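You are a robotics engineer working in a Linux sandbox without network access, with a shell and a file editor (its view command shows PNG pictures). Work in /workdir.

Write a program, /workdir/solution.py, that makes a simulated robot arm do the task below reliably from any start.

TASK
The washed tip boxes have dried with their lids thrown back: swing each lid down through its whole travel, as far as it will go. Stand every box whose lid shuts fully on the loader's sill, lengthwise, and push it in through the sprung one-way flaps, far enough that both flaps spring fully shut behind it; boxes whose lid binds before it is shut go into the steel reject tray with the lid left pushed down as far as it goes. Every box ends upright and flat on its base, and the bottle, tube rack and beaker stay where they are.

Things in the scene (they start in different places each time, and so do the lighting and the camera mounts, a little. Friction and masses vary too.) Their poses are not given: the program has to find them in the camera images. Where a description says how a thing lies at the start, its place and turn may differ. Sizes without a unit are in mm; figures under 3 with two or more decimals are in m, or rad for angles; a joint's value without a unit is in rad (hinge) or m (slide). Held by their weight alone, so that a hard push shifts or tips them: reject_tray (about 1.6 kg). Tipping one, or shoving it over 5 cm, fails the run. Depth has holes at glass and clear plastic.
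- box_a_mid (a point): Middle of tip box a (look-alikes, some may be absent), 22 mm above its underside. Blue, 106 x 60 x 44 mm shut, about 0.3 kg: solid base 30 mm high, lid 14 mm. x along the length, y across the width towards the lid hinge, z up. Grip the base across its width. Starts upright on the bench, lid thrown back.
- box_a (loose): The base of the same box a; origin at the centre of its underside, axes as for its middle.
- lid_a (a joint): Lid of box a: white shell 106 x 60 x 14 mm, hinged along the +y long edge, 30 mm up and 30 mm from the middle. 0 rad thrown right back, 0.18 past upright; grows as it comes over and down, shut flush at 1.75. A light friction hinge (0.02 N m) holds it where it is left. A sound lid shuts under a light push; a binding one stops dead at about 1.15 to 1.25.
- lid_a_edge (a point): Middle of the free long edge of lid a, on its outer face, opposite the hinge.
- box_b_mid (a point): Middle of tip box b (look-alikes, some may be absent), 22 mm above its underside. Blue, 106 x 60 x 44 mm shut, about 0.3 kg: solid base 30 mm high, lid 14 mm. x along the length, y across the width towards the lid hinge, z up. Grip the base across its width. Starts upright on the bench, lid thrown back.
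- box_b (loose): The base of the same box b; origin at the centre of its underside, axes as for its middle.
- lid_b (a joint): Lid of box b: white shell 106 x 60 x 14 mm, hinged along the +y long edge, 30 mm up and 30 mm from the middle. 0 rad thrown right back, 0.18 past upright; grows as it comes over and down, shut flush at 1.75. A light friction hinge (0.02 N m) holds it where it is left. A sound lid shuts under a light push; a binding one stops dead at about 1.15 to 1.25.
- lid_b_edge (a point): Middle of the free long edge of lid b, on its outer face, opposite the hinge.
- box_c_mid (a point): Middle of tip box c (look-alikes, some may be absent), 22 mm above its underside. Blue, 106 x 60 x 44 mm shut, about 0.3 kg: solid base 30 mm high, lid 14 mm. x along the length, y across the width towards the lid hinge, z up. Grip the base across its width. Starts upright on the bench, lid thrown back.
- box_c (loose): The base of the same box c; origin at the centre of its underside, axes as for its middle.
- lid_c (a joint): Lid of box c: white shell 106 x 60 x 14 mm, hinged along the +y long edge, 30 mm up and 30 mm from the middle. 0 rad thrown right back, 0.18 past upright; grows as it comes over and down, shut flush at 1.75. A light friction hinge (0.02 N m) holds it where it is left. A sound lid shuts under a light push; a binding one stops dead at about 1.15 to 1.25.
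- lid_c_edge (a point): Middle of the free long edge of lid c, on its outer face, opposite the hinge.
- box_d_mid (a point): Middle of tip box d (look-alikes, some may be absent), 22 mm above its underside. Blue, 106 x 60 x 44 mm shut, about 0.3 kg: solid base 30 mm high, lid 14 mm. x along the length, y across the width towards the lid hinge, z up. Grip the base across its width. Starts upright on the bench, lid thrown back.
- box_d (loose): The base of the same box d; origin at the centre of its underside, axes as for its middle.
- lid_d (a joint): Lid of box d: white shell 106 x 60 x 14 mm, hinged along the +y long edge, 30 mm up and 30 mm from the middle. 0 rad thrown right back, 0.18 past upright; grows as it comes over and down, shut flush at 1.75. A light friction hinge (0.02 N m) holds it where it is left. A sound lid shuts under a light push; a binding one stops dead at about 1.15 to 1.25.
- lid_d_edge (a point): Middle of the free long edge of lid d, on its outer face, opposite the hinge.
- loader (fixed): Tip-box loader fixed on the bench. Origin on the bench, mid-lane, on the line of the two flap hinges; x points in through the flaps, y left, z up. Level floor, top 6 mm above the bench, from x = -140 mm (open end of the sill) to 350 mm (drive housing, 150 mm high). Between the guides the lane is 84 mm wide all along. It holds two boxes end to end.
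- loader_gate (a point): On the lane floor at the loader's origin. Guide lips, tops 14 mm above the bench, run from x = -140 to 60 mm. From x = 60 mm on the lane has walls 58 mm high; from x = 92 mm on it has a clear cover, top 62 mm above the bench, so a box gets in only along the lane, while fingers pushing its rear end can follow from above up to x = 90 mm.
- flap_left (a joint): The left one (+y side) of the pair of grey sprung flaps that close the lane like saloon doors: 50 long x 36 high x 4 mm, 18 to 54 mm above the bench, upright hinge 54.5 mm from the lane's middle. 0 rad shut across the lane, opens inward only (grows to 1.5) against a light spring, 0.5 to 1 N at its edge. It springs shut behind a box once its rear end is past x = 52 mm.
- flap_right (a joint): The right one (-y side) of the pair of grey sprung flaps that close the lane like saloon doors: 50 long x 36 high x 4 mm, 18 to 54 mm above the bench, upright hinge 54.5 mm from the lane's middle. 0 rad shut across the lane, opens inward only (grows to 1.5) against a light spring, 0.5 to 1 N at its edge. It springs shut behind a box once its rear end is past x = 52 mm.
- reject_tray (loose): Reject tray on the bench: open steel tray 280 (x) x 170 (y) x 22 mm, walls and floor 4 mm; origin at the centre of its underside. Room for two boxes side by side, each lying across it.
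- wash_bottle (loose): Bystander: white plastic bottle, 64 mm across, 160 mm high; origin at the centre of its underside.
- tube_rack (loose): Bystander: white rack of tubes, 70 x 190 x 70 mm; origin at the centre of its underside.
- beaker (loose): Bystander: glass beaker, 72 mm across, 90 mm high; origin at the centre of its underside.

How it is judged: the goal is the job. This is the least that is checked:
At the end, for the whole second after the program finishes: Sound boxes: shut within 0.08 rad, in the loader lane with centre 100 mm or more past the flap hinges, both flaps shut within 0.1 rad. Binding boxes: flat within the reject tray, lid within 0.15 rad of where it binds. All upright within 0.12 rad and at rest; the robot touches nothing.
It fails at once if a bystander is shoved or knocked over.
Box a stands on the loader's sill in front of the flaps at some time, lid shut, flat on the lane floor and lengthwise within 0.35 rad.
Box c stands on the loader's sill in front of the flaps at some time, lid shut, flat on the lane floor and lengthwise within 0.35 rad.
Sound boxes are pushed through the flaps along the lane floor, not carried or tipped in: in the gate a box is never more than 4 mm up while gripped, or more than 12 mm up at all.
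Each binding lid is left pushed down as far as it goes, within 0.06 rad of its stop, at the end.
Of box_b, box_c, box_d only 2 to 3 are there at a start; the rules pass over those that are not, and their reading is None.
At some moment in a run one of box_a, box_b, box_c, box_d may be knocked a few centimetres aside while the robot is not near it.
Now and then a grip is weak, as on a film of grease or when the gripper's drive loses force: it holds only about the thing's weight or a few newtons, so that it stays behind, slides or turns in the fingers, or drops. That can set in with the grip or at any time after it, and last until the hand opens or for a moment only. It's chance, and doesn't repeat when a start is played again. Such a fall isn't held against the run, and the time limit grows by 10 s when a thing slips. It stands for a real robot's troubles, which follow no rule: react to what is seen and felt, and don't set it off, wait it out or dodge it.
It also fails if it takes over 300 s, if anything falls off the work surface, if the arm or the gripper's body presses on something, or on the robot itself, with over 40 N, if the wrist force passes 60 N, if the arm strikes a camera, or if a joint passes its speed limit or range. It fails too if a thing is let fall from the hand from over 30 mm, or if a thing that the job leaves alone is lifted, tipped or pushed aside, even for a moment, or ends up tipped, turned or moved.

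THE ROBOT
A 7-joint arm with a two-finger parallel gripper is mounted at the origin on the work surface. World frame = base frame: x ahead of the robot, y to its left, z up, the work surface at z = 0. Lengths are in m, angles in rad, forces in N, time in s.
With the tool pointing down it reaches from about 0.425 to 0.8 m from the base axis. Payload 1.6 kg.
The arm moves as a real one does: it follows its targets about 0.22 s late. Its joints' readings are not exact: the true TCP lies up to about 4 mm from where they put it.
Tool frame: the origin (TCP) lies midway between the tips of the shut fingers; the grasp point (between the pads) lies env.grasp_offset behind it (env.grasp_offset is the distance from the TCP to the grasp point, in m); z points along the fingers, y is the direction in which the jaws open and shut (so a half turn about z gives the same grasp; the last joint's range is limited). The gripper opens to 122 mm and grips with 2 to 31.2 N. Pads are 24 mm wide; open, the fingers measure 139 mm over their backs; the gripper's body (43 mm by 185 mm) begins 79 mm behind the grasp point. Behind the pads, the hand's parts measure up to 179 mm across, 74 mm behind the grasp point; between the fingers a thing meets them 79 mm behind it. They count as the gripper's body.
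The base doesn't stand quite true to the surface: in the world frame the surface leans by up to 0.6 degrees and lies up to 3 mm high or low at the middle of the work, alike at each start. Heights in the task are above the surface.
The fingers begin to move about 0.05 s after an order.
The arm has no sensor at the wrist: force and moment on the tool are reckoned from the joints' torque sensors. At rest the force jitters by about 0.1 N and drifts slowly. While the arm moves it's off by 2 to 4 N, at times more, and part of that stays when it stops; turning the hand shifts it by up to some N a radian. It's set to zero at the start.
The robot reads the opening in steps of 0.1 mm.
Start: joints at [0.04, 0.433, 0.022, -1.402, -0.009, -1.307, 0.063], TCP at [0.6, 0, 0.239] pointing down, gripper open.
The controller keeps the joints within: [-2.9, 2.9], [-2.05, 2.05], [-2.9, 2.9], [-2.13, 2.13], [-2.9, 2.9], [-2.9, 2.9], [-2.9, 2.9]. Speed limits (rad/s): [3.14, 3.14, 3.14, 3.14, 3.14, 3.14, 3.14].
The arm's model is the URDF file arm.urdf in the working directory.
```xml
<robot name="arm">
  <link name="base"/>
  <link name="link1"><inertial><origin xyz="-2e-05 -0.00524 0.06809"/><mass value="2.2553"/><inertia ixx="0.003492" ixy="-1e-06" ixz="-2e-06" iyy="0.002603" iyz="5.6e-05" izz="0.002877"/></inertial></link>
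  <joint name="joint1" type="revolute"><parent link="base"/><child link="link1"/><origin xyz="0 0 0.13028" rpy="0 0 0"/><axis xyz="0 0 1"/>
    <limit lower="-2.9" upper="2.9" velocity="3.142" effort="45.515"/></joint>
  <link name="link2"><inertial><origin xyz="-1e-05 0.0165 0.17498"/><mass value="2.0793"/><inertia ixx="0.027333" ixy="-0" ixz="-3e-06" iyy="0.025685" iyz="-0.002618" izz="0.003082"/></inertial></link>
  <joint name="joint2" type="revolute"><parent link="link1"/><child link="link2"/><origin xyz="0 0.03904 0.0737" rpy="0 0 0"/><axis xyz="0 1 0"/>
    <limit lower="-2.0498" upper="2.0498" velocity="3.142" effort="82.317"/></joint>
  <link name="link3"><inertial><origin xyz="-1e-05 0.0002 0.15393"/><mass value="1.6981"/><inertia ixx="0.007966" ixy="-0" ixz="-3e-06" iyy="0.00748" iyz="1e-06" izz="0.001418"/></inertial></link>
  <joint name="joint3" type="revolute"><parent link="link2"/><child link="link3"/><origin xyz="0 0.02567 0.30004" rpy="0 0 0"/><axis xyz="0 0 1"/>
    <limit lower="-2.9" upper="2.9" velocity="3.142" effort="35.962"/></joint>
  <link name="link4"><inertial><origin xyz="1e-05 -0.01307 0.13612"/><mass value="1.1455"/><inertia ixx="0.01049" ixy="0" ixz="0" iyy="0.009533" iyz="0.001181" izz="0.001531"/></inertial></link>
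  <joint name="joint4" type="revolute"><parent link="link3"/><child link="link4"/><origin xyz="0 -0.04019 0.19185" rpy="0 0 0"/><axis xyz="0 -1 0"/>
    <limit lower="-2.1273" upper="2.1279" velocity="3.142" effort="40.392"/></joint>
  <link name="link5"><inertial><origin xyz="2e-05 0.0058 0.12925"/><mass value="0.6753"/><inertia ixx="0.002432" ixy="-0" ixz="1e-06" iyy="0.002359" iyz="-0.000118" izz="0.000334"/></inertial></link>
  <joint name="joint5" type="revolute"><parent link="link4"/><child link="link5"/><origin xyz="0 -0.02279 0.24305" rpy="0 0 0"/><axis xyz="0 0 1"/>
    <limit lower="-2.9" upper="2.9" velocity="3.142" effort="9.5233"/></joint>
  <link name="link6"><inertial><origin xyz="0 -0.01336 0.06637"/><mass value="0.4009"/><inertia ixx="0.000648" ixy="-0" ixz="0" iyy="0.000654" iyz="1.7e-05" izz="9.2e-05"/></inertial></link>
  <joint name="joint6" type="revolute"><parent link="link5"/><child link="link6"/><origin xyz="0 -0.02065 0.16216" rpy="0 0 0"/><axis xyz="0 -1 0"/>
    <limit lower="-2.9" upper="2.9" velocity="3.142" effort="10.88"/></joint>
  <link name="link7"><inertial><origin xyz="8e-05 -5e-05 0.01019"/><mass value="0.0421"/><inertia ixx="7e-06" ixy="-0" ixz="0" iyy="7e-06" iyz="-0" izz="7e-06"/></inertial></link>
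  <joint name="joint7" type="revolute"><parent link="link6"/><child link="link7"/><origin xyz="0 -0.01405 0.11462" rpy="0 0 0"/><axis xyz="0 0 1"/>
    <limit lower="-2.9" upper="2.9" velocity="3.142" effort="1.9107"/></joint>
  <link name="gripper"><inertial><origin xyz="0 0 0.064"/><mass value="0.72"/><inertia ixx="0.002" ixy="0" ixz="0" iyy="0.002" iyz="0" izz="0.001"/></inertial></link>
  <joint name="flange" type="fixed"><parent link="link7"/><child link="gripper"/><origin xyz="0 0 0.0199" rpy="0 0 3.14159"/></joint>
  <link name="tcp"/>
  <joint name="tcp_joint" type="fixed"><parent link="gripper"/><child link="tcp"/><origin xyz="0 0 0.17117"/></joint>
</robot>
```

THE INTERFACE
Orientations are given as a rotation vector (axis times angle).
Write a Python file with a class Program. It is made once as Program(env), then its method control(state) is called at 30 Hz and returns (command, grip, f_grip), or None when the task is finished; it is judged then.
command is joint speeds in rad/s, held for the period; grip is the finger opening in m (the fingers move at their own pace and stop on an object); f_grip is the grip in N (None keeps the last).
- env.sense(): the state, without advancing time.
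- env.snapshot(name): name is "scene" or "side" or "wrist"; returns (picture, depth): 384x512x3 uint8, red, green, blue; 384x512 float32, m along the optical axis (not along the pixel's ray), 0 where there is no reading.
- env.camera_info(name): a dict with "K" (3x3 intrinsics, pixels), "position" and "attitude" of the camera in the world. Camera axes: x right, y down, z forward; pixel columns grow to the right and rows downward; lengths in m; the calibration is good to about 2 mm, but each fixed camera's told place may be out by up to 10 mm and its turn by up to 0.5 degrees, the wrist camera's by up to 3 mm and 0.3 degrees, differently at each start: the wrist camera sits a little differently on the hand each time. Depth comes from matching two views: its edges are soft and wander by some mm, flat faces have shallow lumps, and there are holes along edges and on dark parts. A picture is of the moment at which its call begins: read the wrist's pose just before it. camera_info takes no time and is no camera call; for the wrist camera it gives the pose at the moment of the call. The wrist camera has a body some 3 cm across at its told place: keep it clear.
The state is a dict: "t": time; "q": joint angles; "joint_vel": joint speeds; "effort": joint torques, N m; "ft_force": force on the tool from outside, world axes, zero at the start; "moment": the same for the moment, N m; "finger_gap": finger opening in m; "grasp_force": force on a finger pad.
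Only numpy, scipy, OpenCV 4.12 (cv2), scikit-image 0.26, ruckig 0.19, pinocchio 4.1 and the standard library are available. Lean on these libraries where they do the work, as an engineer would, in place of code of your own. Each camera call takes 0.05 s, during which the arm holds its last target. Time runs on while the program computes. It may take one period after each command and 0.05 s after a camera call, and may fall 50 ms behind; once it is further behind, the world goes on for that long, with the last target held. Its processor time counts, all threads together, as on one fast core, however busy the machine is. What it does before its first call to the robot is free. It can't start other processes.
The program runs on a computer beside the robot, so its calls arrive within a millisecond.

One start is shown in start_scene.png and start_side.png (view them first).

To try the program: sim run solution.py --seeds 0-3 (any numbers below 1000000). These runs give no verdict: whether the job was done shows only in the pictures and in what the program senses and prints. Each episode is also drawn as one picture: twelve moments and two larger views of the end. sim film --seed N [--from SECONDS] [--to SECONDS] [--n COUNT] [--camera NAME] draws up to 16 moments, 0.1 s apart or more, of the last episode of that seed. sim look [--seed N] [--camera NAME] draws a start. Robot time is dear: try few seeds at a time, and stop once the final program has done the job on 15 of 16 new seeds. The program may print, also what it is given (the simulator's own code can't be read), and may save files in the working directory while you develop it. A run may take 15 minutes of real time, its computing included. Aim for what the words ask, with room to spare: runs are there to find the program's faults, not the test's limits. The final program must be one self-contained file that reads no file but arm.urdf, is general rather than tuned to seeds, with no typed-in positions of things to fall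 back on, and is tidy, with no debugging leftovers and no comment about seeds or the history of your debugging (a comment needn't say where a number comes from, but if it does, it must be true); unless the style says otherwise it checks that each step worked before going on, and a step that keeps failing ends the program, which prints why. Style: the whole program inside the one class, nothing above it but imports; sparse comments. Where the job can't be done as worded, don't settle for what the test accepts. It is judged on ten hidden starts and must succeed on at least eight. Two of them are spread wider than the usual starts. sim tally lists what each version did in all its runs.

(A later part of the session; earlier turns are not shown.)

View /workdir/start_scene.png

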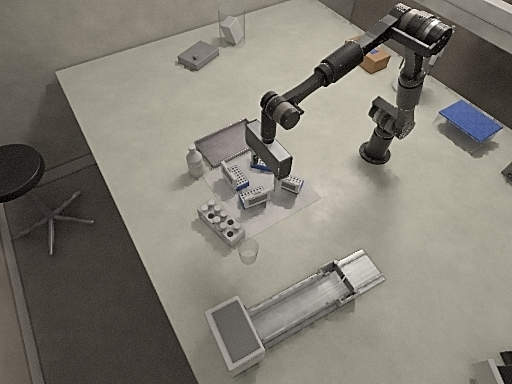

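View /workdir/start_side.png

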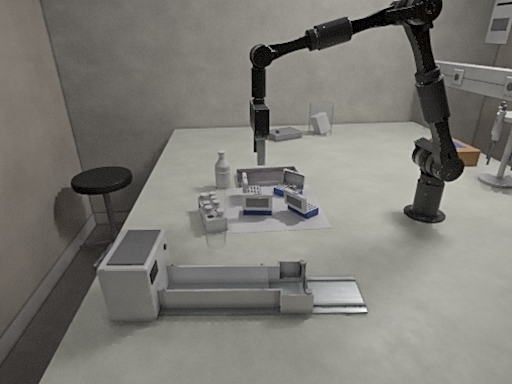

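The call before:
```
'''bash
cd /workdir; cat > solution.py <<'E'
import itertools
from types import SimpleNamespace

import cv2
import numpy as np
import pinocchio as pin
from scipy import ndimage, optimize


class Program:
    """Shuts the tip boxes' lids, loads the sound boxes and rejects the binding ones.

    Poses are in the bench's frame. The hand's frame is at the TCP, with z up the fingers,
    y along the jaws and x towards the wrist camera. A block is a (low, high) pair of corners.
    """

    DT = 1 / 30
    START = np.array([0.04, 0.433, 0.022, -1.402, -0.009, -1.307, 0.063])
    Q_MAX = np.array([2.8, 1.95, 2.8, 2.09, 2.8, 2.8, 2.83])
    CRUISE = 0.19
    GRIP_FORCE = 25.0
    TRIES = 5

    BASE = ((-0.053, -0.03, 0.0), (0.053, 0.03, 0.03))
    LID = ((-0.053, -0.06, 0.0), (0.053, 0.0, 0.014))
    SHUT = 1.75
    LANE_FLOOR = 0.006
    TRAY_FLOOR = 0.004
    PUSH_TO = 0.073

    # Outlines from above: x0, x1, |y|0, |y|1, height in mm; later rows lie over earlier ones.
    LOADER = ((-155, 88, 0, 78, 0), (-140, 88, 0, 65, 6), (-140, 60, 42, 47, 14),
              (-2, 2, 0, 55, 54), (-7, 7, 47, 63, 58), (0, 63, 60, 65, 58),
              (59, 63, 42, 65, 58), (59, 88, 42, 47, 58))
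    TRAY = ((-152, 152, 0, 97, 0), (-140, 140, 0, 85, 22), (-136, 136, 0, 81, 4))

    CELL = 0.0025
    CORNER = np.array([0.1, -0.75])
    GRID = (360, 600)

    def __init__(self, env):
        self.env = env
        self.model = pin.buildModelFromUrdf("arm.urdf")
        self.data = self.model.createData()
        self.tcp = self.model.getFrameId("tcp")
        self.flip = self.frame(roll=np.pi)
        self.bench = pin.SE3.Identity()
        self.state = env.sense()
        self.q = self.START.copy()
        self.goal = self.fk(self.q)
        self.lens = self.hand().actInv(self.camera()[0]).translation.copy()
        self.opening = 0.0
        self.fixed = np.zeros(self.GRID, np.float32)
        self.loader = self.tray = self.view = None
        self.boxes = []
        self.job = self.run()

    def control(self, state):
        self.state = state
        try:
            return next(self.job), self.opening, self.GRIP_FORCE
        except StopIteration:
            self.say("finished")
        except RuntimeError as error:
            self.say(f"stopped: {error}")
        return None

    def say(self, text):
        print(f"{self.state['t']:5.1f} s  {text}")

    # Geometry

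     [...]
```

View /workdir/dev/v.png

```text
[ 0.5715  0.3251  0.     -0.1027  0.      0.    ] [ 0.5695  0.3246  0.     -0.0955  0.      0.    ] [ 0.4732 -0.3614  0.      0.0572 -0.      0.    ]
times 0.2765800952911377 2.1341700553894043 4.040191411972046 0.9004254341125488
[ 0.6256 -0.0803  0.0004  0.496  -0.      0.    ] 0.255 0.7 (np.float64(0.7263374485596708), np.float64(0.03287671232876712))
   lid (np.float64(0.1), array([ 0.    ,  0.0609,  0.0779,  0.    , -0.    ,  0.    ])) 0.03079676628112793
[ 0.4962  0.0347  0.0004 -2.6169  0.      0.    ] 0.281 0.74 (np.float64(0.73767258382643), np.float64(0.038560411311053984))
   lid (np.float64(0.11), array([ 0.    ,  0.0596,  0.0782,  3.1416, -0.    ,  0.    ])) 0.024186134338378906
   grip 1.75 (np.float64(0.71), 0.092, array([ 0.012,  0.   ,  0.009,  0.   , -0.   ,  0.   ])) 0.06 12.08 [0.6467 0.0618 0.089 ] 0.14
   grip 1.75 (np.float64(0.1), 0.092, array([-0.    ,  0.    ,  0.009 ,  3.1416, -0.    ,  0.    ])) 0.05 12.08 [0.4484 0.214  0.045 ] 0.14
   grip 1.2 (np.float64(0.71), np.float64(0.09931762120502922), array([ 0.012 ,  0.0037,  0.009 ,  0.    , -0.    ,  0.    ])) 0.05 0.23 [ 0.4609 -0.2253  0.1136] 0.18
   grip 1.2 (np.float64(0.1), np.float64(0.09931762120502922), array([-0.    ,  0.0037,  0.009 ,  3.1416, -0.    ,  0.    ])) 0.05 0.23 [ 0.4907 -0.218   0.1222] 0.15
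[ 0.4945  0.2778  0.      0.2757 -0.      0.    ] [ 0.4942  0.2772  0.      0.2822 -0.      0.    ] [ 0.5211 -0.4841  0.     -3.18   -0.      0.    ]
times 0.19916629791259766 2.012098550796509 4.677048683166504 0.9165346622467041
[ 0.6076 -0.148  -0.0003  0.5232 -0.      0.    ] 0.401 0.79 (np.float64(0.7483443708609272), np.float64(0.047752808988764044))
   close [ 0.6066 -0.1442  0.0006  0.5302 -0.      0.    ] 0.451 0.47
   lid (np.float64(0.12), array([ 0.    ,  0.0538,  0.0789,  0.    , -0.    ,  0.    ])) 0.025964736938476562
[ 0.3224 -0.3115  0.0001 -1.81    0.      0.    ] 0.212 0.7 (np.float64(0.5989304812834224), np.float64(0.042735042735042736))
   lid (np.float64(0.29), array([ 0.    ,  0.063 ,  0.0774,  0.    , -0.    ,  0.    ])) 0.03977036476135254
   grip 1.75 (np.float64(0.13), 0.092, array([ 0.   ,  0.   ,  0.009,  0.   , -0.   ,  0.   ])) 0.05 12.05 [0.4526 0.0752 0.045 ] 0.14
   grip 1.75 (np.float64(0.29), 0.092, array([-0.   ,  0.   ,  0.009,  0.   , -0.   ,  0.   ])) 0.05 12.05 [0.3841 0.0303 0.1204] 0.14
   grip 1.2 (np.float64(0.13), np.float64(0.09931762120502922), array([-0.    ,  0.0037,  0.009 ,  0.    , -0.    ,  0.    ])) 0.05 0.24 [ 0.5161 -0.226   0.073 ] 0.15
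   grip 1.2 (np.float64(0.29), np.float64(0.09931762120502922), array([ 0.    ,  0.0037,  0.009 ,  0.    , -0.    ,  0.    ])) 0.04 0.24 [ 0.3661 -0.3632  0.053 ] 0.11
[ 0.453   0.3095  0.     -0.063   0.      0.    ] [ 0.4511  0.3098  0.     -0.0638  0.      0.    ] [ 0.5207 -0.4611  0.     -0.1448  0.      0.    ]
times 0.13745856285095215 1.7226567268371582 4.681565761566162 0.21727395057678223
[ 0.5791  0.3514  0.      0.1178 -0.      0.    ] [ 0.5767  0.3523  0.      0.1262 -0.      0.    ] [ 0.4868 -0.4818  0.     -0.1111  0.      0.    ]
times 0.16959595680236816 2.0169570446014404 5.4749250411987305 0.2326061725616455
```

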